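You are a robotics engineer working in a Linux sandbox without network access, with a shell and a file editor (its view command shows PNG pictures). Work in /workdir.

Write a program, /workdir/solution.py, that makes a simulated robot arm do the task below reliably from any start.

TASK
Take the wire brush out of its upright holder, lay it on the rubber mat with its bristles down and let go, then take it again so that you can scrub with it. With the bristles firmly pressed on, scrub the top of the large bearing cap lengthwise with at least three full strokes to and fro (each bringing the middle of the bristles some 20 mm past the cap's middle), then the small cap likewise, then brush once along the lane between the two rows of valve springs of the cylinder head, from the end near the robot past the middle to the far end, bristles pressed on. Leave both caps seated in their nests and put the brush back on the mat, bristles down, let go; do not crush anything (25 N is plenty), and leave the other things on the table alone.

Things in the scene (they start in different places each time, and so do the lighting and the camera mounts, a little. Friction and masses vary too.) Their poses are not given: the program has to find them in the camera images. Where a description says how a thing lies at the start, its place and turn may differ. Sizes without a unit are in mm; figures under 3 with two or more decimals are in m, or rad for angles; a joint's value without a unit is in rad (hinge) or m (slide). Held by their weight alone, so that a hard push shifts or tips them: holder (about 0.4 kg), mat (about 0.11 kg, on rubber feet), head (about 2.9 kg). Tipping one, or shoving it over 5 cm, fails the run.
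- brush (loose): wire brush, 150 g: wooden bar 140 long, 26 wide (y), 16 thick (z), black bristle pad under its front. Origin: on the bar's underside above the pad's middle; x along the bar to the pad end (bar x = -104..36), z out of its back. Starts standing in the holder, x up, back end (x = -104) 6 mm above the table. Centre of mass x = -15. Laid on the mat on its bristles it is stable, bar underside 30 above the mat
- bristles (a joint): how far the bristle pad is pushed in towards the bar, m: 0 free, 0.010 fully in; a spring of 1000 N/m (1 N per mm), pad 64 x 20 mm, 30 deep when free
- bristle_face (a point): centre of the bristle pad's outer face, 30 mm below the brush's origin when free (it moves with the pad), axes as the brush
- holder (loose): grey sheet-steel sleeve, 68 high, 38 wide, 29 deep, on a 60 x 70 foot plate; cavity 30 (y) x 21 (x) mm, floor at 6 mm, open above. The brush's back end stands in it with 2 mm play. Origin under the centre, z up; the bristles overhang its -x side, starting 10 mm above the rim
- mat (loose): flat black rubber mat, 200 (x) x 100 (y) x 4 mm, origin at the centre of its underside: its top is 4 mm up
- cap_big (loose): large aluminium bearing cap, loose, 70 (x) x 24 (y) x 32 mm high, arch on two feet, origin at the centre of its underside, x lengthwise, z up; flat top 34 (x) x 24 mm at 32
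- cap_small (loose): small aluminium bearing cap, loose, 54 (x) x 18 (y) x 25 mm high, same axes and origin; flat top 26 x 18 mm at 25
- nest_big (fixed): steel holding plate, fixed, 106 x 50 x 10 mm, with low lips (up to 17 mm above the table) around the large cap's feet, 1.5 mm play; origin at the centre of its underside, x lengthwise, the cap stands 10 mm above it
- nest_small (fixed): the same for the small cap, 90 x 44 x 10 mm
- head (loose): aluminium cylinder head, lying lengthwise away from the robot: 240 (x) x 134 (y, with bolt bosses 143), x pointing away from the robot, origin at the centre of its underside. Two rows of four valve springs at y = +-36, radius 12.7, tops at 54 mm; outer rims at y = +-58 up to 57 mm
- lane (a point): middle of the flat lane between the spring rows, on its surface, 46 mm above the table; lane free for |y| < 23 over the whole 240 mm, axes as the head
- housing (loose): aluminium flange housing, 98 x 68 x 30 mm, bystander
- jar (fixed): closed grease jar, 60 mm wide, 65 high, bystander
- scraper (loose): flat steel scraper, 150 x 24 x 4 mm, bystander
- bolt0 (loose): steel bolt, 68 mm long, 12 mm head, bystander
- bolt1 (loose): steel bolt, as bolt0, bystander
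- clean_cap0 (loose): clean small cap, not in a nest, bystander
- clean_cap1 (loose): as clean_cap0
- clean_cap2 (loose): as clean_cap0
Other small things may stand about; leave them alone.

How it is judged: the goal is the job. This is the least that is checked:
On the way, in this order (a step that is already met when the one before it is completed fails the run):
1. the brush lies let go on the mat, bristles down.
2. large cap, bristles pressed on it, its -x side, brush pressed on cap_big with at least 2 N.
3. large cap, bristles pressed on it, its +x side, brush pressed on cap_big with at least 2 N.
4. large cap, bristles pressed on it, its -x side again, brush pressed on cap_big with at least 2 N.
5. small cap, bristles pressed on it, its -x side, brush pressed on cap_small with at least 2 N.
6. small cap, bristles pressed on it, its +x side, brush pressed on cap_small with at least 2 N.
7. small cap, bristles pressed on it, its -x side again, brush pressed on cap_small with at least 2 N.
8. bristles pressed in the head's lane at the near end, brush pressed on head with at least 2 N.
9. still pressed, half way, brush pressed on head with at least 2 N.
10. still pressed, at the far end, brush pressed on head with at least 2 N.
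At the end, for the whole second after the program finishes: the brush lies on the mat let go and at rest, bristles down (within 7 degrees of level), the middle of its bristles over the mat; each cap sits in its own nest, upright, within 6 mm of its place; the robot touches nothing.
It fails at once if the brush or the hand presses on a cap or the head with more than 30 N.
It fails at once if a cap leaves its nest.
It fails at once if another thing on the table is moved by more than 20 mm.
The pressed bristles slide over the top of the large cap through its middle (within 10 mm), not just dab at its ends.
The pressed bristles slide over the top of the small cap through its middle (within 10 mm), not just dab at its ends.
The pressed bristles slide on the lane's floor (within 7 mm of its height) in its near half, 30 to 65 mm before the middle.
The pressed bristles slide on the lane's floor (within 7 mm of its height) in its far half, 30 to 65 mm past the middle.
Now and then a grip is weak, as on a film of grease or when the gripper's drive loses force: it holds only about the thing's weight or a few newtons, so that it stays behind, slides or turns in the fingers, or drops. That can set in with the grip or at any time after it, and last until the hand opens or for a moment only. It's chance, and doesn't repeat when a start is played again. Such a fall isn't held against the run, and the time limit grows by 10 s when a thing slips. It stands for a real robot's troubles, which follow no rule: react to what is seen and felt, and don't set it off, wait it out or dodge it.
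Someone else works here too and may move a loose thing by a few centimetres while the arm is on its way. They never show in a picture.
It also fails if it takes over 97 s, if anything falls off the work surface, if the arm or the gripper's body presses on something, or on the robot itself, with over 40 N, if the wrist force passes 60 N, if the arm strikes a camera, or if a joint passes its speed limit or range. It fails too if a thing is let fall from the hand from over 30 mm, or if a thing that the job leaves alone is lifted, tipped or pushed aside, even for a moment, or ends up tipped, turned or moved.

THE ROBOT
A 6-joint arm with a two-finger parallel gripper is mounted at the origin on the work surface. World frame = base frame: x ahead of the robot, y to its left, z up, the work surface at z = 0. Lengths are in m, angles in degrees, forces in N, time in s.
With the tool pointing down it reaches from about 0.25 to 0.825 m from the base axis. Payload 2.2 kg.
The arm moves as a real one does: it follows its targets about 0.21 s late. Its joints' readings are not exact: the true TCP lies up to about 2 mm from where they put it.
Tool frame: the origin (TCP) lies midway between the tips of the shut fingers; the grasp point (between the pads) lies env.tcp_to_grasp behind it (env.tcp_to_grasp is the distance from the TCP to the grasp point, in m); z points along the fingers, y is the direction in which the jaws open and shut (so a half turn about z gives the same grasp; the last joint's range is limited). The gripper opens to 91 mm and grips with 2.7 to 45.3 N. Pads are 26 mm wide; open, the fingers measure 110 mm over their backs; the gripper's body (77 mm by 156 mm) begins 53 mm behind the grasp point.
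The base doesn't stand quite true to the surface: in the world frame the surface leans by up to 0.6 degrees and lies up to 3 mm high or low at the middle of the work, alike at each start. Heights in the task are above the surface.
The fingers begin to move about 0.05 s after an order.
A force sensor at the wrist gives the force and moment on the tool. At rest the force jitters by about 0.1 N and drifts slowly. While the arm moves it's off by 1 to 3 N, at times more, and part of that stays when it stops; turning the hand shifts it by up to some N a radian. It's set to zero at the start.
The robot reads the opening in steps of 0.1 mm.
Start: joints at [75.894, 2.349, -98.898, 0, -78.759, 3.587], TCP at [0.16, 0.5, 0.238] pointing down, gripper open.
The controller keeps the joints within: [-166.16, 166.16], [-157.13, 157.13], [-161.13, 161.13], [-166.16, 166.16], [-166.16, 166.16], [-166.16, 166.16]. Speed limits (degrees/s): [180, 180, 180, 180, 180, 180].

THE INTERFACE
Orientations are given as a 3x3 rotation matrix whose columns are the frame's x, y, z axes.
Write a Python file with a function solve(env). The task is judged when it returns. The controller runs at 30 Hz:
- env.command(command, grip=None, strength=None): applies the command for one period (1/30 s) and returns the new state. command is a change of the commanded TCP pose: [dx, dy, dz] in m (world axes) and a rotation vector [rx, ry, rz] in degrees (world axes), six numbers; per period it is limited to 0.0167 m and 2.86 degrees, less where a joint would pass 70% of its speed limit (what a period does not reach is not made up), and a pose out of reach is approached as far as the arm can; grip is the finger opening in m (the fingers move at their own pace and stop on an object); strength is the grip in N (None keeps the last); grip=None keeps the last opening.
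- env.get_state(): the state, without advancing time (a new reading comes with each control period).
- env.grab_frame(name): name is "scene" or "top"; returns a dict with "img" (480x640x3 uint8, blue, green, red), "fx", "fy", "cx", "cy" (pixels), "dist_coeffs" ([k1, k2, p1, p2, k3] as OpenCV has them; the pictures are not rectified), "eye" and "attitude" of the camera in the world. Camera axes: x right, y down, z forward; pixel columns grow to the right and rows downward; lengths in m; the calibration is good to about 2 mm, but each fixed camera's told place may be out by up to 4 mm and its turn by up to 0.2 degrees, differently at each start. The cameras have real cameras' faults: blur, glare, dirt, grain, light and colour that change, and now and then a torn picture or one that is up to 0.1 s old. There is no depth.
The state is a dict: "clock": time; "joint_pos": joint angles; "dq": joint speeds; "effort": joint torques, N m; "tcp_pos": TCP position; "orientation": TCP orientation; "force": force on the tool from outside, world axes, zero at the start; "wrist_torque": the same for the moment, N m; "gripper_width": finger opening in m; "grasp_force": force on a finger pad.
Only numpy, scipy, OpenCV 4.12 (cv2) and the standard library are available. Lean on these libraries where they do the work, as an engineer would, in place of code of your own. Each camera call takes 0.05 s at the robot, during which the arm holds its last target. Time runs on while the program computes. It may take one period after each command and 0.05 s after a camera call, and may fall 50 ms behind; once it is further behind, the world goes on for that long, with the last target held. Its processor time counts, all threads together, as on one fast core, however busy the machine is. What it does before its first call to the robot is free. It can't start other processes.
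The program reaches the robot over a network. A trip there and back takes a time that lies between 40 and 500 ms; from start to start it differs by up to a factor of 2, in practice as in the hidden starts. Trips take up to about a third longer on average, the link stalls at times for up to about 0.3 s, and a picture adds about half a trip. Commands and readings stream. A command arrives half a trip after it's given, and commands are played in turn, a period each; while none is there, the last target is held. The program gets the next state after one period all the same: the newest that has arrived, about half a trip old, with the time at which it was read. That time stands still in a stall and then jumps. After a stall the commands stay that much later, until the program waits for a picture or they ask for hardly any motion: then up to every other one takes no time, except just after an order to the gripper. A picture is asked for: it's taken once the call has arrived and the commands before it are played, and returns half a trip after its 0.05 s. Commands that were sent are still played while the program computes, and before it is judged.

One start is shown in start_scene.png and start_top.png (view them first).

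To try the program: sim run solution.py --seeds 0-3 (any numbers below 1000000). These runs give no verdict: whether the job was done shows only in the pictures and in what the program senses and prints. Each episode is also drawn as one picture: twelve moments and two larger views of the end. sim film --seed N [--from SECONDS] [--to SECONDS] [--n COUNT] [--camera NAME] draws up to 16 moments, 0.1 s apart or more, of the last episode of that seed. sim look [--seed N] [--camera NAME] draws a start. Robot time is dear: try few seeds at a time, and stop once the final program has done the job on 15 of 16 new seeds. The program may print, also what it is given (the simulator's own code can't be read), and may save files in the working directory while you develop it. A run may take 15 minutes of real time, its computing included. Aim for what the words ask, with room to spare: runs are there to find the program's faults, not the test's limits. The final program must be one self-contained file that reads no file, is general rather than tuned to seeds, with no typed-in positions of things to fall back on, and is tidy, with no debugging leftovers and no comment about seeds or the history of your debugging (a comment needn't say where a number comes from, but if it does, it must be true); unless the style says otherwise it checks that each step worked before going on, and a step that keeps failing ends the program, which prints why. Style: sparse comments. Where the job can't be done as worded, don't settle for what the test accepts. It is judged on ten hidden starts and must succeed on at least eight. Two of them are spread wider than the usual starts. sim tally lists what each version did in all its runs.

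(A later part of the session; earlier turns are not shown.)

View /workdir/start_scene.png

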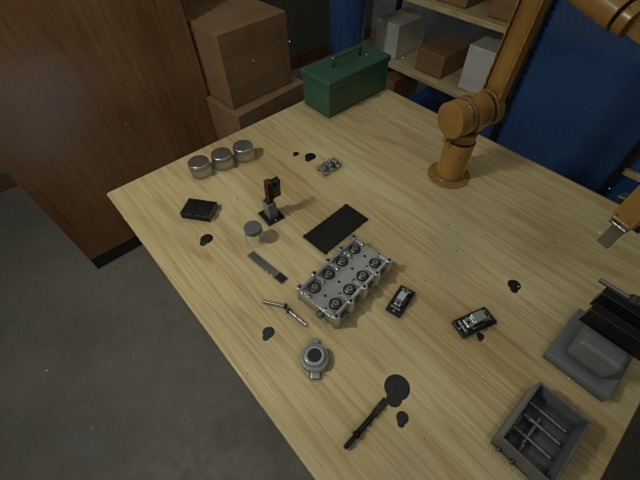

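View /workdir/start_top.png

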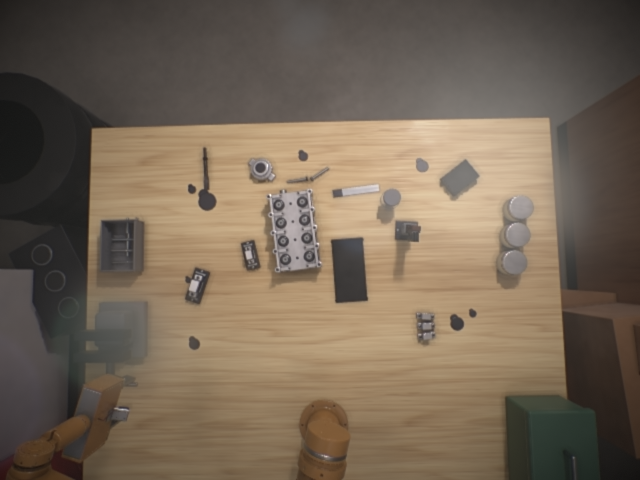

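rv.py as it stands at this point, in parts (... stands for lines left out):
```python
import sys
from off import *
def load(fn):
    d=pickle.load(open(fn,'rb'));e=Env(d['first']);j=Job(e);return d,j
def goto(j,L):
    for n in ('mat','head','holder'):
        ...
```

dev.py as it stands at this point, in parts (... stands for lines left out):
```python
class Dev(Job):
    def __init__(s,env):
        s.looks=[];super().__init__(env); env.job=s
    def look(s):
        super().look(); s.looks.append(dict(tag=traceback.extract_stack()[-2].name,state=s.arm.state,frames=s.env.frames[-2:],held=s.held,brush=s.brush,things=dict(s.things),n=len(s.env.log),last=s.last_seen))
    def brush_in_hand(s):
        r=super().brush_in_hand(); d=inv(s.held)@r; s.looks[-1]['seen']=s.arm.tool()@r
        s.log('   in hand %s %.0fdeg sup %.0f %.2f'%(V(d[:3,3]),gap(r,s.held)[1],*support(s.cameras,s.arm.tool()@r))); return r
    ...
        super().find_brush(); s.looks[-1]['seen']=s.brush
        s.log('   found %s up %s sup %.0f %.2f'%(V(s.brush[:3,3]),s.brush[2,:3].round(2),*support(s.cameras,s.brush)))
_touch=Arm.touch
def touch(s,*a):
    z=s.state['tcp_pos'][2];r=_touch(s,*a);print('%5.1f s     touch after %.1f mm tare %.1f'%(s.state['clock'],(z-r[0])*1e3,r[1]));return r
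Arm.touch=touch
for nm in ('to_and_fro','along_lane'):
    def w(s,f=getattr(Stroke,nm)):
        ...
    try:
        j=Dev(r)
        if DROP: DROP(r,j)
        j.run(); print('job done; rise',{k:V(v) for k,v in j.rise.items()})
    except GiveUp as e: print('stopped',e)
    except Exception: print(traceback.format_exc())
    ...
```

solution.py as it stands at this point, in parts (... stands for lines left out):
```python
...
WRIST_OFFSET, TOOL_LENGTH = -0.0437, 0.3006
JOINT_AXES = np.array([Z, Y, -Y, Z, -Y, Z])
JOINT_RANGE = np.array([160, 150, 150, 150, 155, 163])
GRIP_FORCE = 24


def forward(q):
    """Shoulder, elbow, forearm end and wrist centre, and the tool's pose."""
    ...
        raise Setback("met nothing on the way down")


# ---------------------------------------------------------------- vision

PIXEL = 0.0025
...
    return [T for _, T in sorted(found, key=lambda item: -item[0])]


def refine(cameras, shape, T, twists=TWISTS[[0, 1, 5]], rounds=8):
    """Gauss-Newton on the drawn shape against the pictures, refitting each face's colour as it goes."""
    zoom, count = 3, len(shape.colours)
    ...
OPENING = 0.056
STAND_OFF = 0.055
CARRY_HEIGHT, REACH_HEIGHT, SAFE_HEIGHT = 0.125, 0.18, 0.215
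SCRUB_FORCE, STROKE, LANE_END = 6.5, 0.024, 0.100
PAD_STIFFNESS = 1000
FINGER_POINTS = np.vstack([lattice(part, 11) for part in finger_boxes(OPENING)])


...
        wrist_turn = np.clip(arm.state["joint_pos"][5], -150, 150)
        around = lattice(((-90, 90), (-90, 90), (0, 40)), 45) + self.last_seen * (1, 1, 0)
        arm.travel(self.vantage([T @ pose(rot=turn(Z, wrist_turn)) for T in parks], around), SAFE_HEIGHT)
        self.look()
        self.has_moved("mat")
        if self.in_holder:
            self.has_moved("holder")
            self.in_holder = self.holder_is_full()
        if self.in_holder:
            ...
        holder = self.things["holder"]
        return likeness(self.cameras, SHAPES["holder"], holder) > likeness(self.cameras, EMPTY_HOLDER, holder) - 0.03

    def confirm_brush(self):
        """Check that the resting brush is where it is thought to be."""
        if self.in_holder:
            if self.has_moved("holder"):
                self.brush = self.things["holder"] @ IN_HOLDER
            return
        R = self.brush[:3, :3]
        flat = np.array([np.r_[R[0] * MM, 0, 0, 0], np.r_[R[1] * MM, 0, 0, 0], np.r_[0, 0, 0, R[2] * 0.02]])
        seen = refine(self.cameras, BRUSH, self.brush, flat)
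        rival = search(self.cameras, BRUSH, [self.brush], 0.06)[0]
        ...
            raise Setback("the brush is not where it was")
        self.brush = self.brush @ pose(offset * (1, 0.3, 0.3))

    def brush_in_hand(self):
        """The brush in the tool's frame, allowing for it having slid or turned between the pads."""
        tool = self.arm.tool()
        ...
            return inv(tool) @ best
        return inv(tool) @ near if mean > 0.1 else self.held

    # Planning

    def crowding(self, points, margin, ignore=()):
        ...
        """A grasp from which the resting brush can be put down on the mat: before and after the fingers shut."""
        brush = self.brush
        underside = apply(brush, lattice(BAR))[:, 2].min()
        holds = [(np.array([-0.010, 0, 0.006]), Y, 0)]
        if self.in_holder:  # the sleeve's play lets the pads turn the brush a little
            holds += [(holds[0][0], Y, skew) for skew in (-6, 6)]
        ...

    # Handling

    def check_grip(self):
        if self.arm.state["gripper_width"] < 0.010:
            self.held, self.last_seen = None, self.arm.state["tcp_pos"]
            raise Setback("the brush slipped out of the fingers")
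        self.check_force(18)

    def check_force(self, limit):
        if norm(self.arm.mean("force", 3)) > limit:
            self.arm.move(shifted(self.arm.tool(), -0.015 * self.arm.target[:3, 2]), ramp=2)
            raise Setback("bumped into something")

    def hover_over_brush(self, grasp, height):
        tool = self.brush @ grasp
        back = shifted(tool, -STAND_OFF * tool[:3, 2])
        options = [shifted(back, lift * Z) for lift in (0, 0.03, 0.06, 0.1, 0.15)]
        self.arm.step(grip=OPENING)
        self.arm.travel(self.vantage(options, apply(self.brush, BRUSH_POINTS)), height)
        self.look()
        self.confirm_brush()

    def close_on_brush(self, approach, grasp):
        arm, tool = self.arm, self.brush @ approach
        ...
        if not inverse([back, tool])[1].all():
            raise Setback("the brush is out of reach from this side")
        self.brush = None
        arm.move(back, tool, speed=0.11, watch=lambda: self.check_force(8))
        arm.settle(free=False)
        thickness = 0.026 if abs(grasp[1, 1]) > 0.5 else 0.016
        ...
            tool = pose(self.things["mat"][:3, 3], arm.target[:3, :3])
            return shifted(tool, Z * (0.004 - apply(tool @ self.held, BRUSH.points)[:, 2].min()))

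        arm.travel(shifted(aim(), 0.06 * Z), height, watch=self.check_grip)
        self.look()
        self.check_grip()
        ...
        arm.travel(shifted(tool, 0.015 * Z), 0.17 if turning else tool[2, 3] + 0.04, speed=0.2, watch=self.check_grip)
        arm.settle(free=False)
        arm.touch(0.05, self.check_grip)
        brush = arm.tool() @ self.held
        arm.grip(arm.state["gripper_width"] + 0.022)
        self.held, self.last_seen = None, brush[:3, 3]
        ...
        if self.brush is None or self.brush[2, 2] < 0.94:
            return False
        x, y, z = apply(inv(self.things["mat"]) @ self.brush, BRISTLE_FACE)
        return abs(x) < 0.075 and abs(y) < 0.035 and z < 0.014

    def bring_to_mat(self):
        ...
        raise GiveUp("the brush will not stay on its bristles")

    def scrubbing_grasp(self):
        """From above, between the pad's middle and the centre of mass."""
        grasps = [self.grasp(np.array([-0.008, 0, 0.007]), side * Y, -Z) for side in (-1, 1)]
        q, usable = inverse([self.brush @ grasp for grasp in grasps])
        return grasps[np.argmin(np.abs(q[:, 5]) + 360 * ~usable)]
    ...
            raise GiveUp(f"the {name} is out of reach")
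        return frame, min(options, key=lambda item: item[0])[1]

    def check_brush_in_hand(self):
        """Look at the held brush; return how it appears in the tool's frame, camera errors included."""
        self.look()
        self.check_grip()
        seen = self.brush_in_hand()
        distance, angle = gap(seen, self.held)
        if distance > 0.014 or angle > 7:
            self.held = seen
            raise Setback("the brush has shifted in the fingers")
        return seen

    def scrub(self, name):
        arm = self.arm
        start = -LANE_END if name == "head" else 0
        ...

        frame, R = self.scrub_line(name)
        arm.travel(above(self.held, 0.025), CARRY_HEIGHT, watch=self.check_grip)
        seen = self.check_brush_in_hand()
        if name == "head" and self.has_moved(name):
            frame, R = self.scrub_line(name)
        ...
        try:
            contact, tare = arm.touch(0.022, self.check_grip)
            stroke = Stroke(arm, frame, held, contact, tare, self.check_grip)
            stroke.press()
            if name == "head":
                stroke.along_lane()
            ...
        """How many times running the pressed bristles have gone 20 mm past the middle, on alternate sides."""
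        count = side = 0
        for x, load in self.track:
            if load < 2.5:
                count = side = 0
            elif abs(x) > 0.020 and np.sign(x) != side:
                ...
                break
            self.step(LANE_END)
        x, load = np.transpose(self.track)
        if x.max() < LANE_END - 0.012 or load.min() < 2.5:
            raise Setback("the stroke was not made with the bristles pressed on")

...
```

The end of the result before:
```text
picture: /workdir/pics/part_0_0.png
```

```bash
cd /workdir; sed -i "s/e=Env(d\['first'\])/e=Env([d['first'][i] for i in (0,2,1,3)])/" rv.py; export OMP_NUM_THREADS=1 OPENBLAS_NUM_THREADS=1; python3 rv.py 441116 450811:1,2,3,4,5,7,9,10
```

View /workdir/t.png

View /workdir/pics/part_0_0.png

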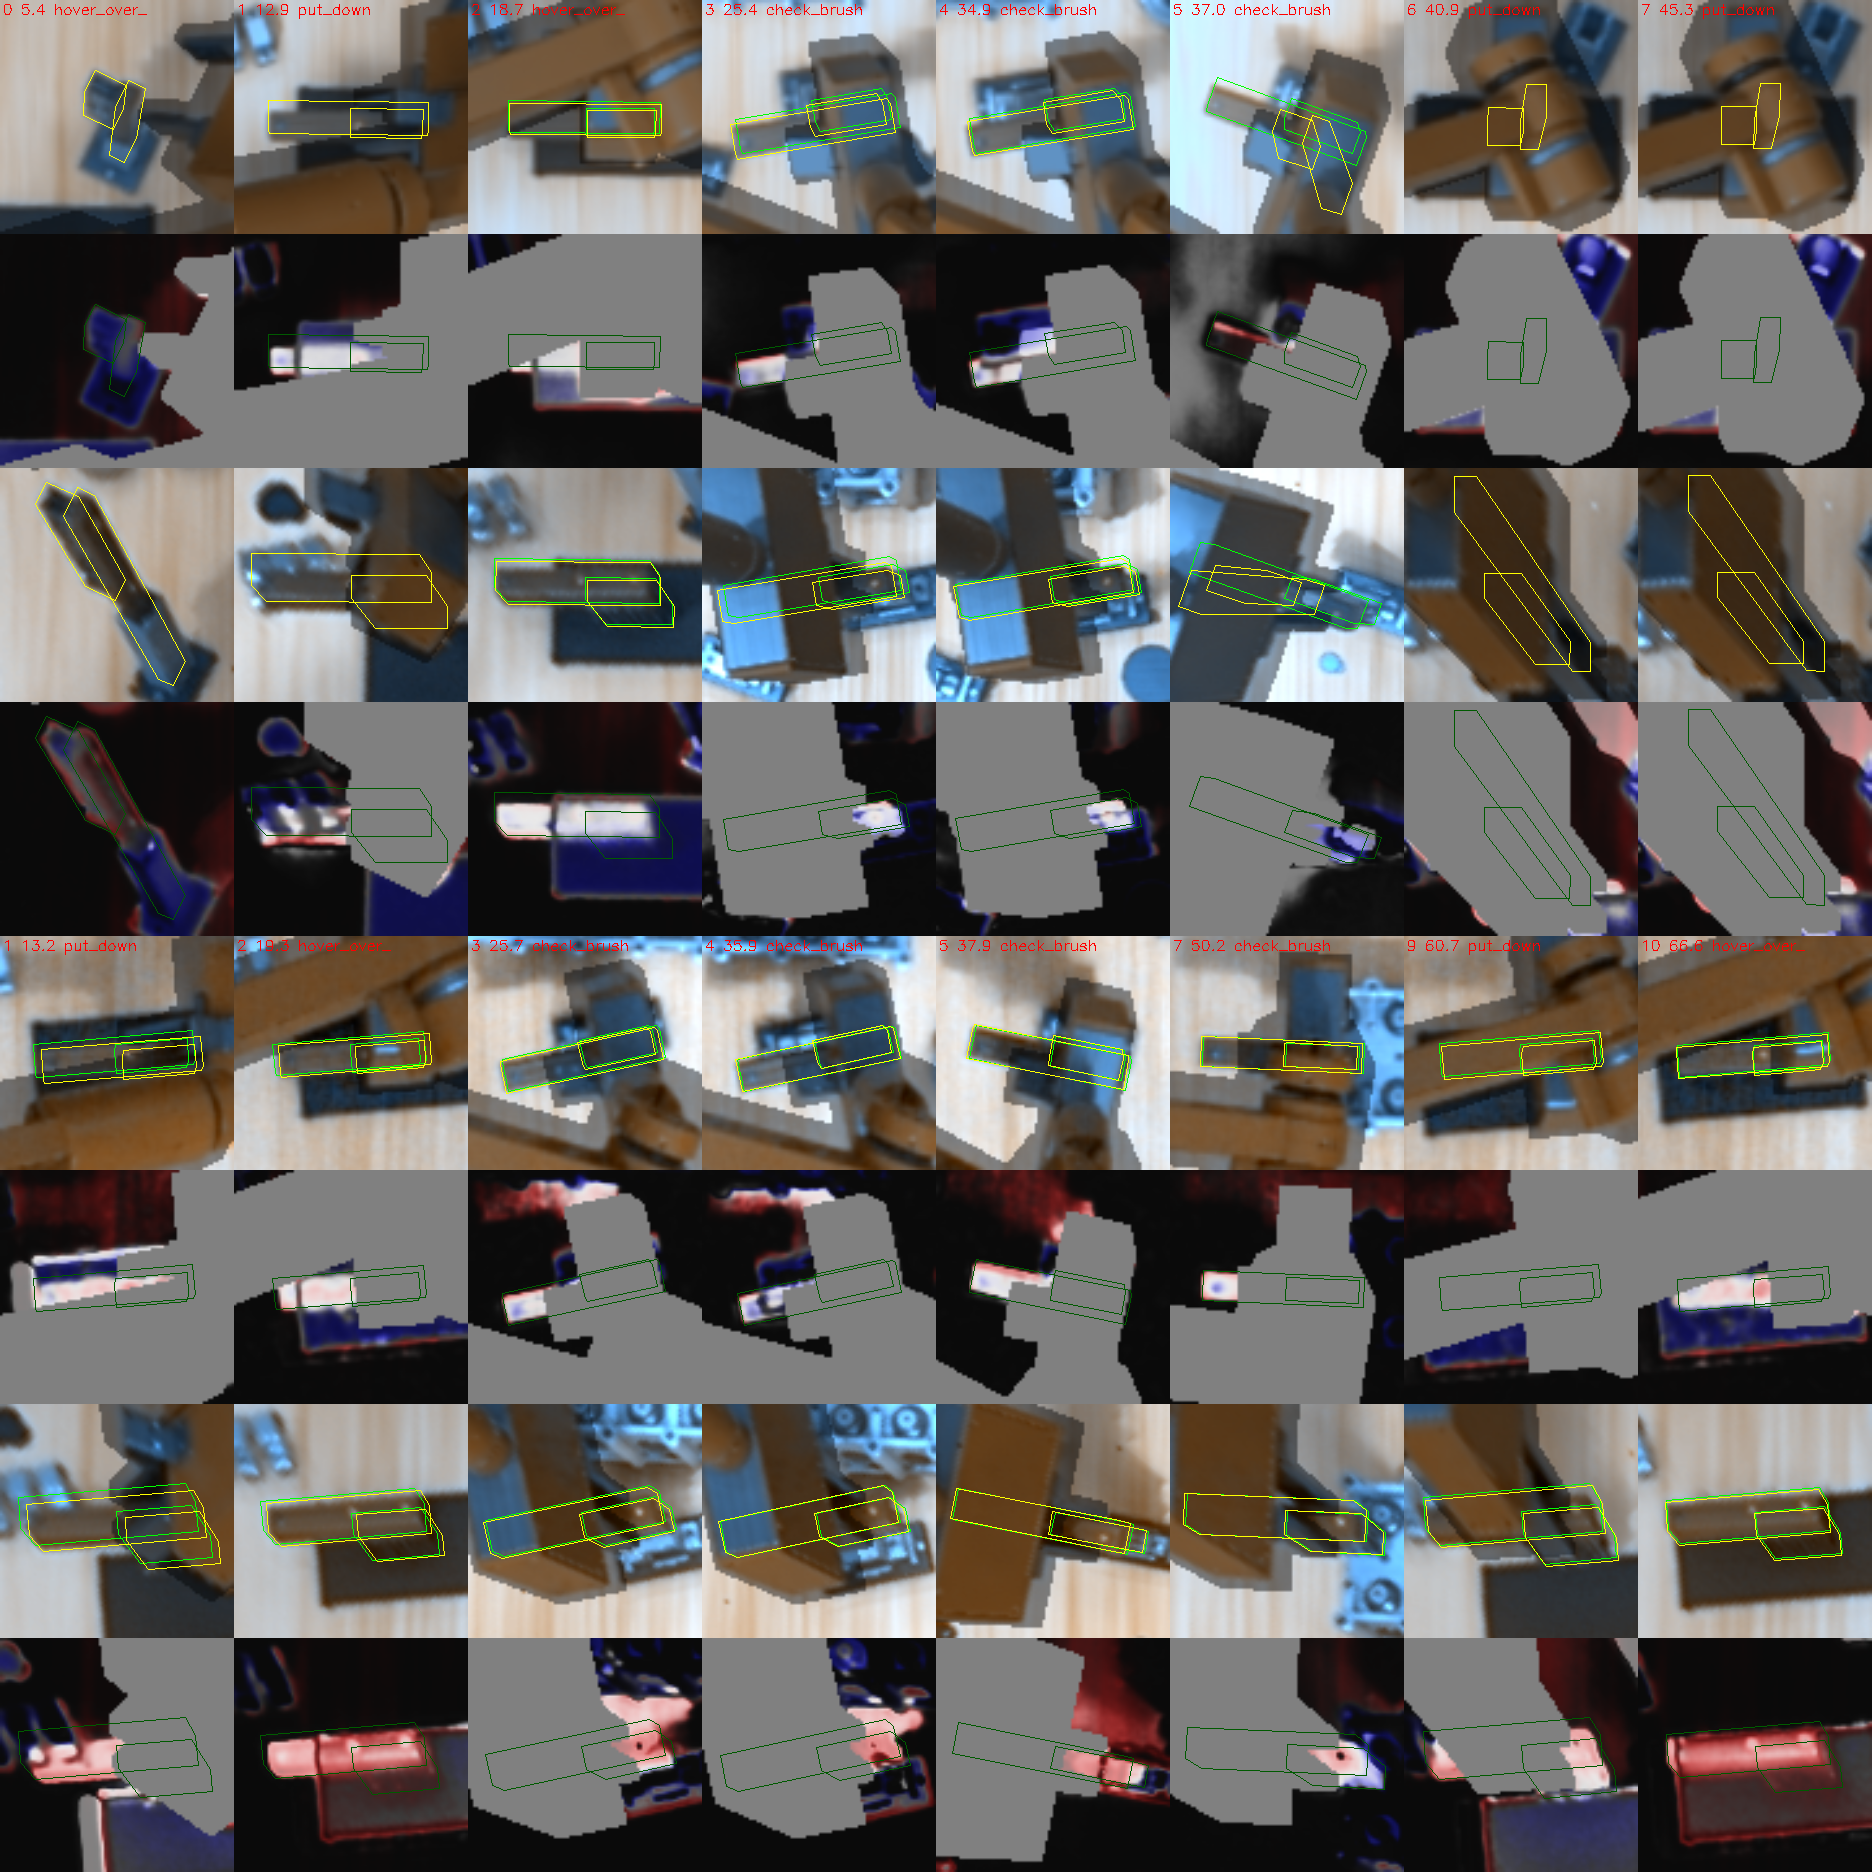

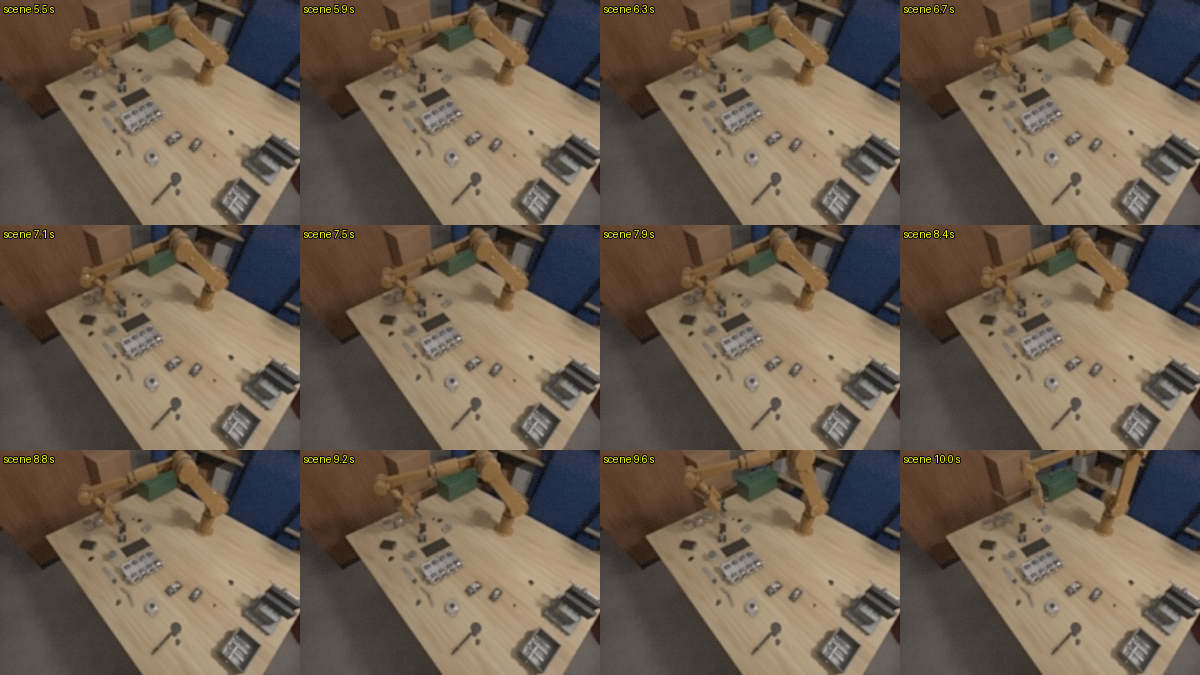

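```bash
cd /workdir; python3 - <<'E'
s=open('solution.py').read()
def rep(a,b,n=1):
    global s
    assert s.count(a)==n,(a,s.count(a)); s=s.replace(a,b)
def between(a,b,new):
    global s
    i=s.index(a);j=s.index(b,i);s=s[:i]+new+s[j:]
between("    def brush_in_hand","    # Planning",'''    def slipped_hold(self, angles):
        """The brush in the tool's frame, if it is clearly seen to have slid or turned between the pads."""
        tool, jaws = self.arm.tool(), -Z * self.env.tcp_to_grasp
        total, mean = support(self.cameras, refine(self.cameras, BRUSH, tool @ self.held, TWISTS[:3], 4))
        if mean > 0.3 and total > 400:
            return None
        options = [pose(jaws, self.held[:3, :3] @ turn(Y, a)) @ pose((-x, 0, -0.007))
                   for a, x in product(angles, np.arange(-0.072, 0.041, 0.012))]
        best = max((tool @ held for held in options), key=lambda T: support(self.cameras, T)[0])
        best = refine(self.cameras, BRUSH, best, TWISTS[[0, 2, 4]], 6)
        gripped = abs(apply(inv(best) @ tool, jaws)[2] - 0.008) < 0.018
        distance, angle = gap(best, tool @ self.held)
        clear = support(self.cameras, best)[0] > max(1.3 * total, total + 120, 220)
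        return inv(tool) @ best if gripped and clear and (distance > 0.014 or angle > 10) else None

''')
between("    def check_grip","    def hover_over_brush",'''    def check_grip(self):
        if self.arm.state["gripper_width"] < 0.010:
            self.held, self.last_seen = None, self.arm.state["tcp_pos"]
            raise Setback("the brush slipped out of the fingers")
        self.check_force(20, Z)

    def check_force(self, limit, way_out):
        if norm(self.arm.mean("force", 3)) > limit:
            self.arm.move(shifted(self.arm.tool(), 0.02 * way_out), ramp=2)
            self.arm.settle()
            raise Setback("bumped into something")

''')
rep("watch=lambda: self.check_force(8))","watch=lambda: self.check_force(8, -tool[:3, 2]))")
between("        arm.travel(shifted(aim(), 0.06","        brush = arm.tool() @ self.held",'''        def hover(tool):
            lowest = min(apply(tool @ held, BRUSH.points)[:, 2].min() for held in holds)
            return shifted(tool, Z * (0.055 - lowest))

        holds = [self.held]
        arm.travel(hover(aim()), height, watch=self.check_grip)
        for _ in range(2):
            self.look()
            self.check_grip()
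            self.in_holder = False
            self.has_moved("mat")
            seen = self.slipped_hold(range(-120, 121, 15))
            if seen is None:
                break
            self.log("the brush has shifted in the fingers")
            self.held = seen
            holds.append(seen)
            arm.travel(hover(aim()), 0.17, watch=self.check_grip)
        tool = aim()
        height = 0.17 if gap(tool, arm.target)[1] > 25 else arm.target[2, 3]
        arm.travel(hover(tool), height, speed=0.2, ramp=6, watch=self.check_grip)
        tare = arm.mean("force")[2]
        while arm.target[2, 3] > tool[2, 3] + 0.013 and arm.mean("force", 3)[2] < tare + 4:
            arm.step(shifted(arm.target, -Z * (0.05 if len(holds) == 1 else 0.03) / RATE))
        arm.touch(tool[2, 3] - 0.03, tare, self.check_grip)
''')
between("    def touch","# ---------------------------------------------------------------- vision",'''    def touch(self, floor, tare, watch):
        """Lower the hand until it meets something; return the TCP's height at first contact.

        The target stays within a few mm of the last reading, whatever the link's delay."""
        for _ in range(10 * RATE):
            height, load = self.mean("tcp_pos", 3)[2], self.mean("force", 3)[2] - tare
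            if load > 1.8:
                self.step(shifted(self.target, Z * np.clip(height - 0.003 - self.target[2, 3], 0, 0.015)))
                for _ in range(10):
                    self.step()
                height, load = self.mean("tcp_pos", 4)[2], self.mean("force", 4)[2] - tare
                if load > 1.2:
                    return height + load / PAD_STIFFNESS
            if height < floor:
                break
            self.step(shifted(self.target, Z * np.clip(height - 0.0075 - self.target[2, 3], -0.0008, 0)))
            watch()
        raise Setback("met nothing on the way down")


''')
rep("PAD_STIFFNESS = 1000\n","")
rep("GRIP_FORCE = 24\n","GRIP_FORCE = 24\nPAD_STIFFNESS = 1000\n")
rep('''        self.look()
        self.check_grip()
        self.in_holder = False
''','''XX''',0)
between("    def check_brush_in_hand","    def scrub(self",'''    def check_brush_in_hand(self):
        """Look at the held brush; return how it appears in the tool's frame, camera errors included."""
        self.look()
        self.check_grip()
        if self.slipped_hold([0]) is not None:
            raise Setback("the brush has shifted in the fingers")
        tool = self.arm.tool()
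        seen = refine(self.cameras, BRUSH, tool @ self.held, TWISTS[:2], 5)
        plausible = support(self.cameras, seen)[1] > 0.1 and gap(seen, tool @ self.held)[0] < 0.010
        return inv(tool) @ seen if plausible else self.held

''')
between("        seen = self.check_brush_in_hand()","            stroke.press()",'''        held = self.check_brush_in_hand()
        tare = arm.mean("force", 3)[2]
        if name == "head" and self.has_moved(name):
            frame, R = self.scrub_line(name)
        expected = list(self.rise.values())[-1] if self.rise else 0.003
        arm.travel(above(held, expected + 0.008), above(held, 0.025)[2, 3], speed=0.1, ramp=6, watch=self.check_grip)
        level = above(held, expected)[2, 3]
        try:
            contact = arm.touch(level - 0.012, tare, self.check_grip)
            if contact > level + 0.009:
                raise Setback("the brush hangs too low in the fingers")
            stroke = Stroke(arm, frame, held, contact, tare, self.check_grip)
''')
rep("6.5, 0.024, 0.100","7.0, 0.024, 0.100")
rep("load < 2.5","load < 2")
rep("load.min() < 2.5","load.min() < 2")
rep("np.array([-0.008, 0, 0.007])","np.array([-0.011, 0, 0.007])")
rep("np.array([-0.010, 0, 0.006])","np.array([-0.012, 0, 0.006])")
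rep("between the pad's middle and the centre of mass","close to the centre of mass")
rep("abs(y) < 0.035 and z < 0.014","abs(y) < 0.035 and z < 0.018")
between("        R = self.brush[:3, :3]\n        flat","        rival =","        seen = refine(self.cameras, BRUSH, self.brush, level_twists(self.brush))\n")
rep("def refine(cameras",'''def level_twists(T):
    """The twists, in a thing's own frame, that slide and turn it on the table."""
    R = T[:3, :3]
    return np.array([np.r_[R[0] * MM, 0, 0, 0], np.r_[R[1] * MM, 0, 0, 0], np.r_[0, 0, 0, R[2] * 0.02]])


def refine(cameras''')
open('solution.py','w').write(s)
s=open('dev.py').read()
between("    def brush_in_hand","    def confirm_brush",'''    def slipped_hold(s,a):
        r=super().slipped_hold(a); t=s.arm.tool(); s.looks[-1]['seen']=None if r is None else t@r
        s.log('   hold sup %.0f %.2f'%support(s.cameras,t@s.held)+('' if r is None else ' -> %s %.0fdeg sup %.0f %.2f'%(V((inv(s.held)@r)[:3,3]),gap(r,s.held)[1],*support(s.cameras,t@r)))); return r
    def check_brush_in_hand(s):
        r=super().check_brush_in_hand(); print('              seen',V((inv(s.held)@r)[:2,3])); return r
''')
between("def touch","Arm.touch=touch",'''def touch(s,*a):
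    r=_touch(s,*a);print('%5.1f s     touch %.1f mm over floor, tare %.1f load %.1f'%(s.state['clock'],(r-a[0])*1e3,a[1],s.mean('force')[2]-a[1]));return r
''')
s=s.replace("    def look(s):\n","    def look(s):\n        if s.arm.state['clock']>100: raise GiveUp('dev time')\n")
s=s.replace("{k:V(v) for","{k:float(V(v)) for")
open('dev.py','w').write(s)
E
grep -n "def look" -A8 solution.py; cat solution.py dev.py > t1.py; sim run t1.py --seeds 0-1;  sim run t1.py --seeds 3-4
```

```text
639:    def look(self):
640-        self.arm.settle()
641-        frames = [self.env.grab_frame(camera.name) for camera in self.cameras]
642-        hulls = arm_hulls(self.arm.state["joint_pos"], self.arm.state["gripper_width"])
643-        for camera, frame in zip(self.cameras, frames):
644-            camera.update(frame, hulls)
645-
646-    def vantage(self, options, points):
647-        """The reachable option from which the arm hides least of the points; earlier ones are preferred."""
seed 0: ran (65.4 s, 1.59 s of it while the program computed)
  peaks (forces smoothed over 0.04 s; joint_speed as a share of its limit): {'wrist_N': 8.03, 'joint_speed': 0.55}
  printed:
      5.2 s     confirm [ 0. -0.  0.] sup -800 -0.48
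     11.7 s     hold sup 247 0.18
     14.7 s     touch 33.7 mm over floor, tare -1.1 load 5.7
     18.2 s     confirm [ 0.8 -0.8  0. ] sup 466 0.35
     18.2 s  brush on the mat
     24.6 s     hold sup 233 0.25
                  seen [ 1.5 -0.8]
     26.9 s     touch 13.8 mm over floor, tare -1.4 load 4.9
                x [-26.4  22.4] y [-3.1  2.9] load 4.9 6.9 9.0 sink 0.1
     33.9 s     hold sup 206 0.23
                  seen [1.7 0.1]
     33.9 s  large cap done
     35.8 s     hold sup -388 -0.41
                  seen [0. 0.]
     37.9 s     touch 13.7 mm over floor, tare -1.5 load 5.5
                x [-26.5  23.3] y [-1.2  1.5] load 5.4 6.8 8.5 sink -0.2
     46.3 s     hold sup -63 -0.07
                  seen [0. 0.]
     46.3 s  small cap done
     48.6 s     hold sup 172 0.21
                  seen [ 2.2 -0.2]
     51.0 s     touch 8.6 mm over floor, tare -1.3 load 5.2
                x [-100.2   94.5] y [-0.5  0.5] load 5.3 7.5 9.2 sink -0.9
     55.5 s     hold sup 253 0.38
                  seen [ 0.3 -0.4]
     55.5 s  head done
     57.8 s     hold sup 167 0.22
     60.9 s     touch 32.2 mm over floor, tare -1.4 load 5.1
     63.6 s     confirm [-0.2 -0.5  0. ] sup 456 0.34
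     63.6 s  brush on the mat
    job done; rise {'large cap': 4.8, 'small cap': 6.5, 'head': 3.1}
    /workdir/rec/456018.pkl
seed 1: ran (66.19 s, 1.93 s of it while the program computed)
  peaks (forces smoothed over 0.04 s; joint_speed as a share of its limit): {'wrist_N': 7.73, 'joint_speed': 0.42}
  printed:
      5.4 s     confirm [0. 0. 0.] sup -1222 -0.60
     13.0 s     hold sup -147 -0.12
     15.8 s     touch 36.9 mm over floor, tare -1.3 load 5.2
     18.8 s     confirm [1.3 2.3 0. ] sup 256 0.17
     18.8 s  brush on the mat
     25.5 s     hold sup 29 0.05
                  seen [-5.1  4. ]
     27.8 s     touch 15.7 mm over floor, tare -1.7 load 5.2
                x [-25.6  25.6] y [-3.2  3.3] load 5.2 6.6 7.7 sink -0.5
     34.6 s     hold sup 37 0.06
                  seen [0. 0.]
     34.6 s  large cap done
     36.7 s     hold sup -225 -0.33
                  seen [0. 0.]
     38.8 s     touch 12.4 mm over floor, tare -1.4 load 4.9
                x [-25.7  25.5] y [-2.9  2.5] load 4.9 6.8 8.8 sink -0.9
     47.0 s     hold sup -354 -0.52
                  seen [0. 0.]
     47.0 s  small cap done
     49.3 s     hold sup -204 -0.30
                  seen [0. 0.]
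     51.5 s     touch 10.5 mm over floor, tare -1.4 load 5.1
                x [-99.8  94.2] y [-1.8  0.5] load 5.0 7.4 9.2 sink -0.8
     56.0 s     hold sup 59 0.10
                  seen [-0.5  3.5]
     56.0 s  head done
     58.6 s     hold sup 73 0.15
     61.8 s     touch 32.5 mm over floor, tare -1.4 load 5.5
     64.4 s     confirm [0.1 1.9 0. ] sup 284 0.19
     64.4 s  brush on the mat
    job done; rise {'large cap': 6.7, 'small cap': 7.1, 'head': 5.6}
    /workdir/rec/441116.pkl
seed 0 drawn, picture: /workdir/pics/film_28_0.png
seed 1 drawn, picture: /workdir/pics/film_28_1.png
2 run
seed 3: ran (63.11 s, 1.82 s of it while the program computed)
  peaks (forces smoothed over 0.04 s; joint_speed as a share of its limit): {'wrist_N': 7.83, 'joint_speed': 0.45}; upsets: ['mat was moved 25 mm at 4.1 s']
  printed:
      5.9 s     confirm [0. 0. 0.] sup -1022 -0.53
     13.7 s  the mat has moved by 24 mm
     13.7 s     hold sup 552 0.56
     16.8 s     touch 34.8 mm over floor, tare -1.7 load 4.9
     19.8 s     confirm [ 1.1 -0.5  0. ] sup 530 0.44
     19.8 s  brush on the mat
     24.8 s     hold sup 154 0.24
                  seen [-2.  -0.4]
     27.0 s     touch 12.9 mm over floor, tare -1.7 load 4.9
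                x [-26.9  27.3] y [-3.   3.7] load 4.5 6.8 9.4 sink -0.0
     33.9 s     hold sup 92 0.14
                  seen [-2.  -2.2]
     33.9 s  large cap done
     35.6 s     hold sup 223 0.34
                  seen [-1.8 -0.7]
     37.8 s     touch 12.9 mm over floor, tare -1.6 load 4.9
                x [-27.1  27.3] y [-3.3  4.1] load 4.9 6.9 9.1 sink -0.1
     44.6 s     hold sup 193 0.30
                  seen [-2.8 -1.7]
     44.6 s  small cap done
     46.9 s     hold sup 161 0.28
                  seen [-2.  -1.8]
     49.2 s     touch 9.6 mm over floor, tare -1.6 load 5.1
                x [-100.1   94.3] y [-0.1  0.4] load 5.1 7.6 9.3 sink -0.5
     53.6 s     hold sup 287 0.48
                  seen [-0.4 -2. ]
     53.6 s  head done
     56.1 s     hold sup 83 0.18
     59.2 s     touch 31.8 mm over floor, tare -1.7 load 5.3
     61.3 s     confirm [-0.3 -0.5  0. ] sup 538 0.45
     61.3 s  brush on the mat
    job done; rise {'large cap': 3.9, 'small cap': 4.8, 'head': 2.4}
    /workdir/rec/464080.pkl
seed 4: ran (67.71 s, 1.77 s of it while the program computed)
  peaks (forces smoothed over 0.04 s; joint_speed as a share of its limit): {'wrist_N': 8.76, 'joint_speed': 0.47}
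  printed:
      6.2 s     confirm [0. 0. 0.] sup -971 -0.55
     13.2 s     hold sup 437 0.37
     16.4 s     touch 29.6 mm over floor, tare -1.6 load 5.7
     21.2 s     confirm [-0.5 -0.   0. ] sup 383 0.32
     21.2 s  brush on the mat
     27.0 s     hold sup 335 0.52
                  seen [-0.9  2.1]
     29.3 s     touch 15.0 mm over floor, tare -1.5 load 5.3
                x [-26.5  26.7] y [-3.4  4.6] load 4.8 6.7 8.9 sink -0.5
     36.2 s     hold sup 305 0.46
                  seen [-2.1  0.7]
     36.2 s  large cap done
     38.6 s     hold sup 375 0.48
                  seen [-1.2  1.8]
     40.8 s     touch 13.4 mm over floor, tare -1.6 load 4.7
                x [-26.1  24.9] y [-3.5  2.7] load 4.0 7.6 10.1 sink -0.3
     48.0 s     hold sup 310 0.40
                  seen [-1.9  0.1]
     48.0 s  small cap done
     50.5 s     hold sup 176 0.30
                  seen [-1.3 -0.9]
     53.2 s     touch 8.1 mm over floor, tare -1.9 load 5.2
                x [-99.9  94. ] y [0.4 2.7] load 5.2 7.3 9.0 sink -1.0
     57.8 s     hold sup 217 0.29
                  seen [-0.1 -0.6]
     57.8 s  head done
     60.4 s     hold sup 73 0.15
     63.6 s     touch 32.0 mm over floor, tare -1.5 load 5.1
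     65.9 s     confirm [-0.8  0.1  0. ] sup 510 0.38
     65.9 s  brush on the mat
    job done; rise {'large cap': 6.0, 'small cap': 7.4, 'head': 3.6}
    /workdir/rec/441787.pkl
seed 3 drawn, picture: /workdir/pics/film_30_3.png
seed 4 drawn, picture: /workdir/pics/film_30_4.png
2 run
```

View /workdir/pics/film_30_4.png

```bash
cd /workdir; export OMP_NUM_THREADS=1 OPENBLAS_NUM_THREADS=1; python3 rv.py 456018:1,2,3,5,6,7,8,10 441116:1,2,3,5,6,7,8,10; sim tally | tail -3
```

View /workdir/t.png

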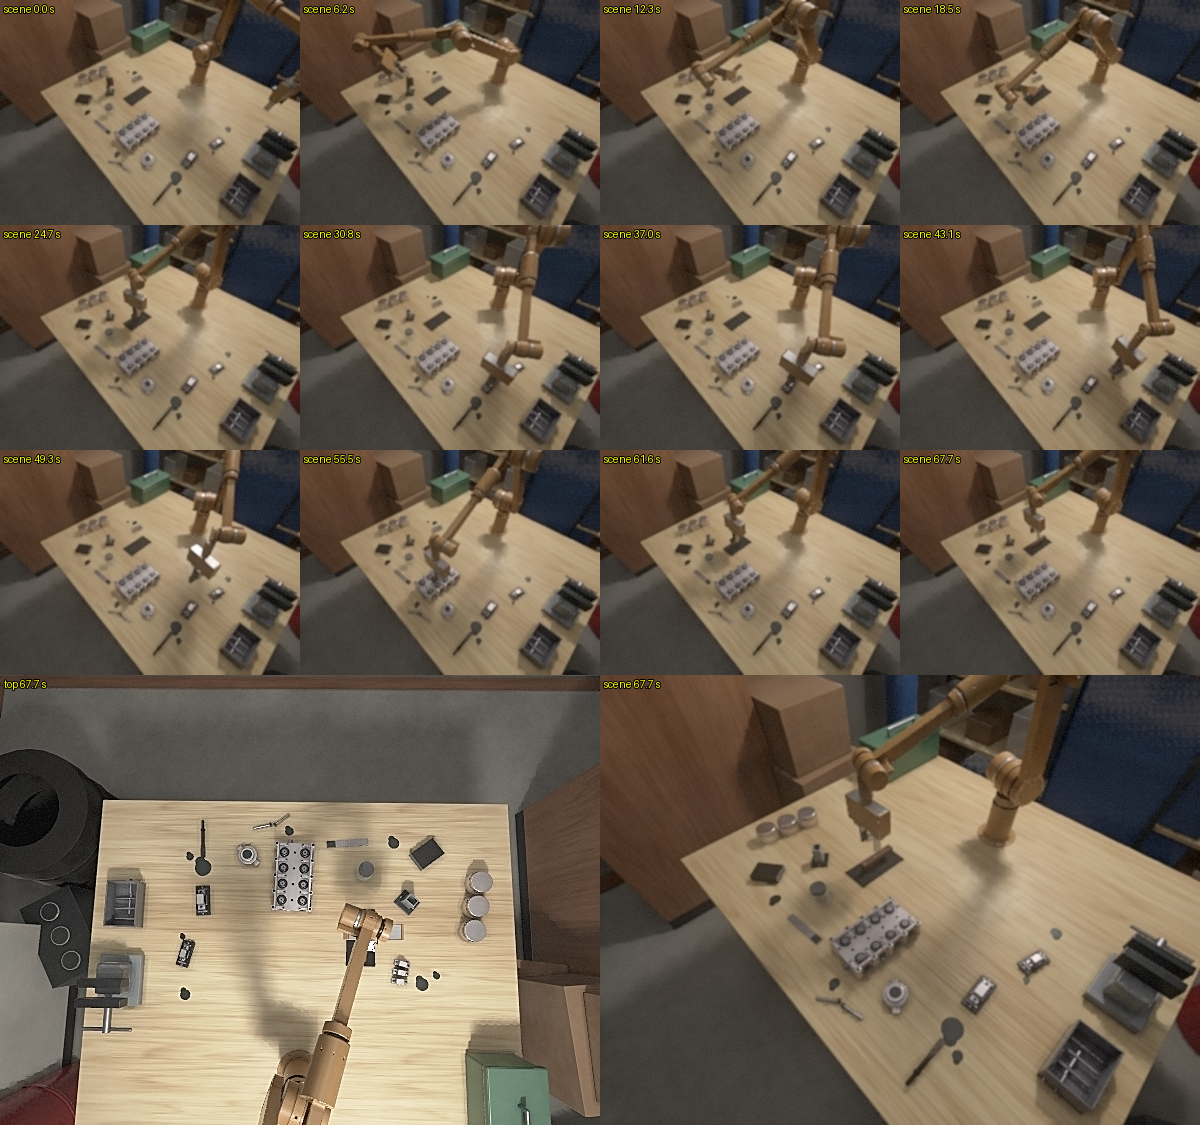

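```text
version 5, t1.py: 3 runs, on seeds 0-2; peak wrist force 50 N, highest fall 1 mm, largest shift of a thing to be left alone 6 mm
version 6, t1.py: 4 runs, on seeds 0-1,3-4; peak wrist force 9 N, highest fall 0 mm, largest shift of a thing to be left alone 6 mm
The program as it stands hasn't run.
```

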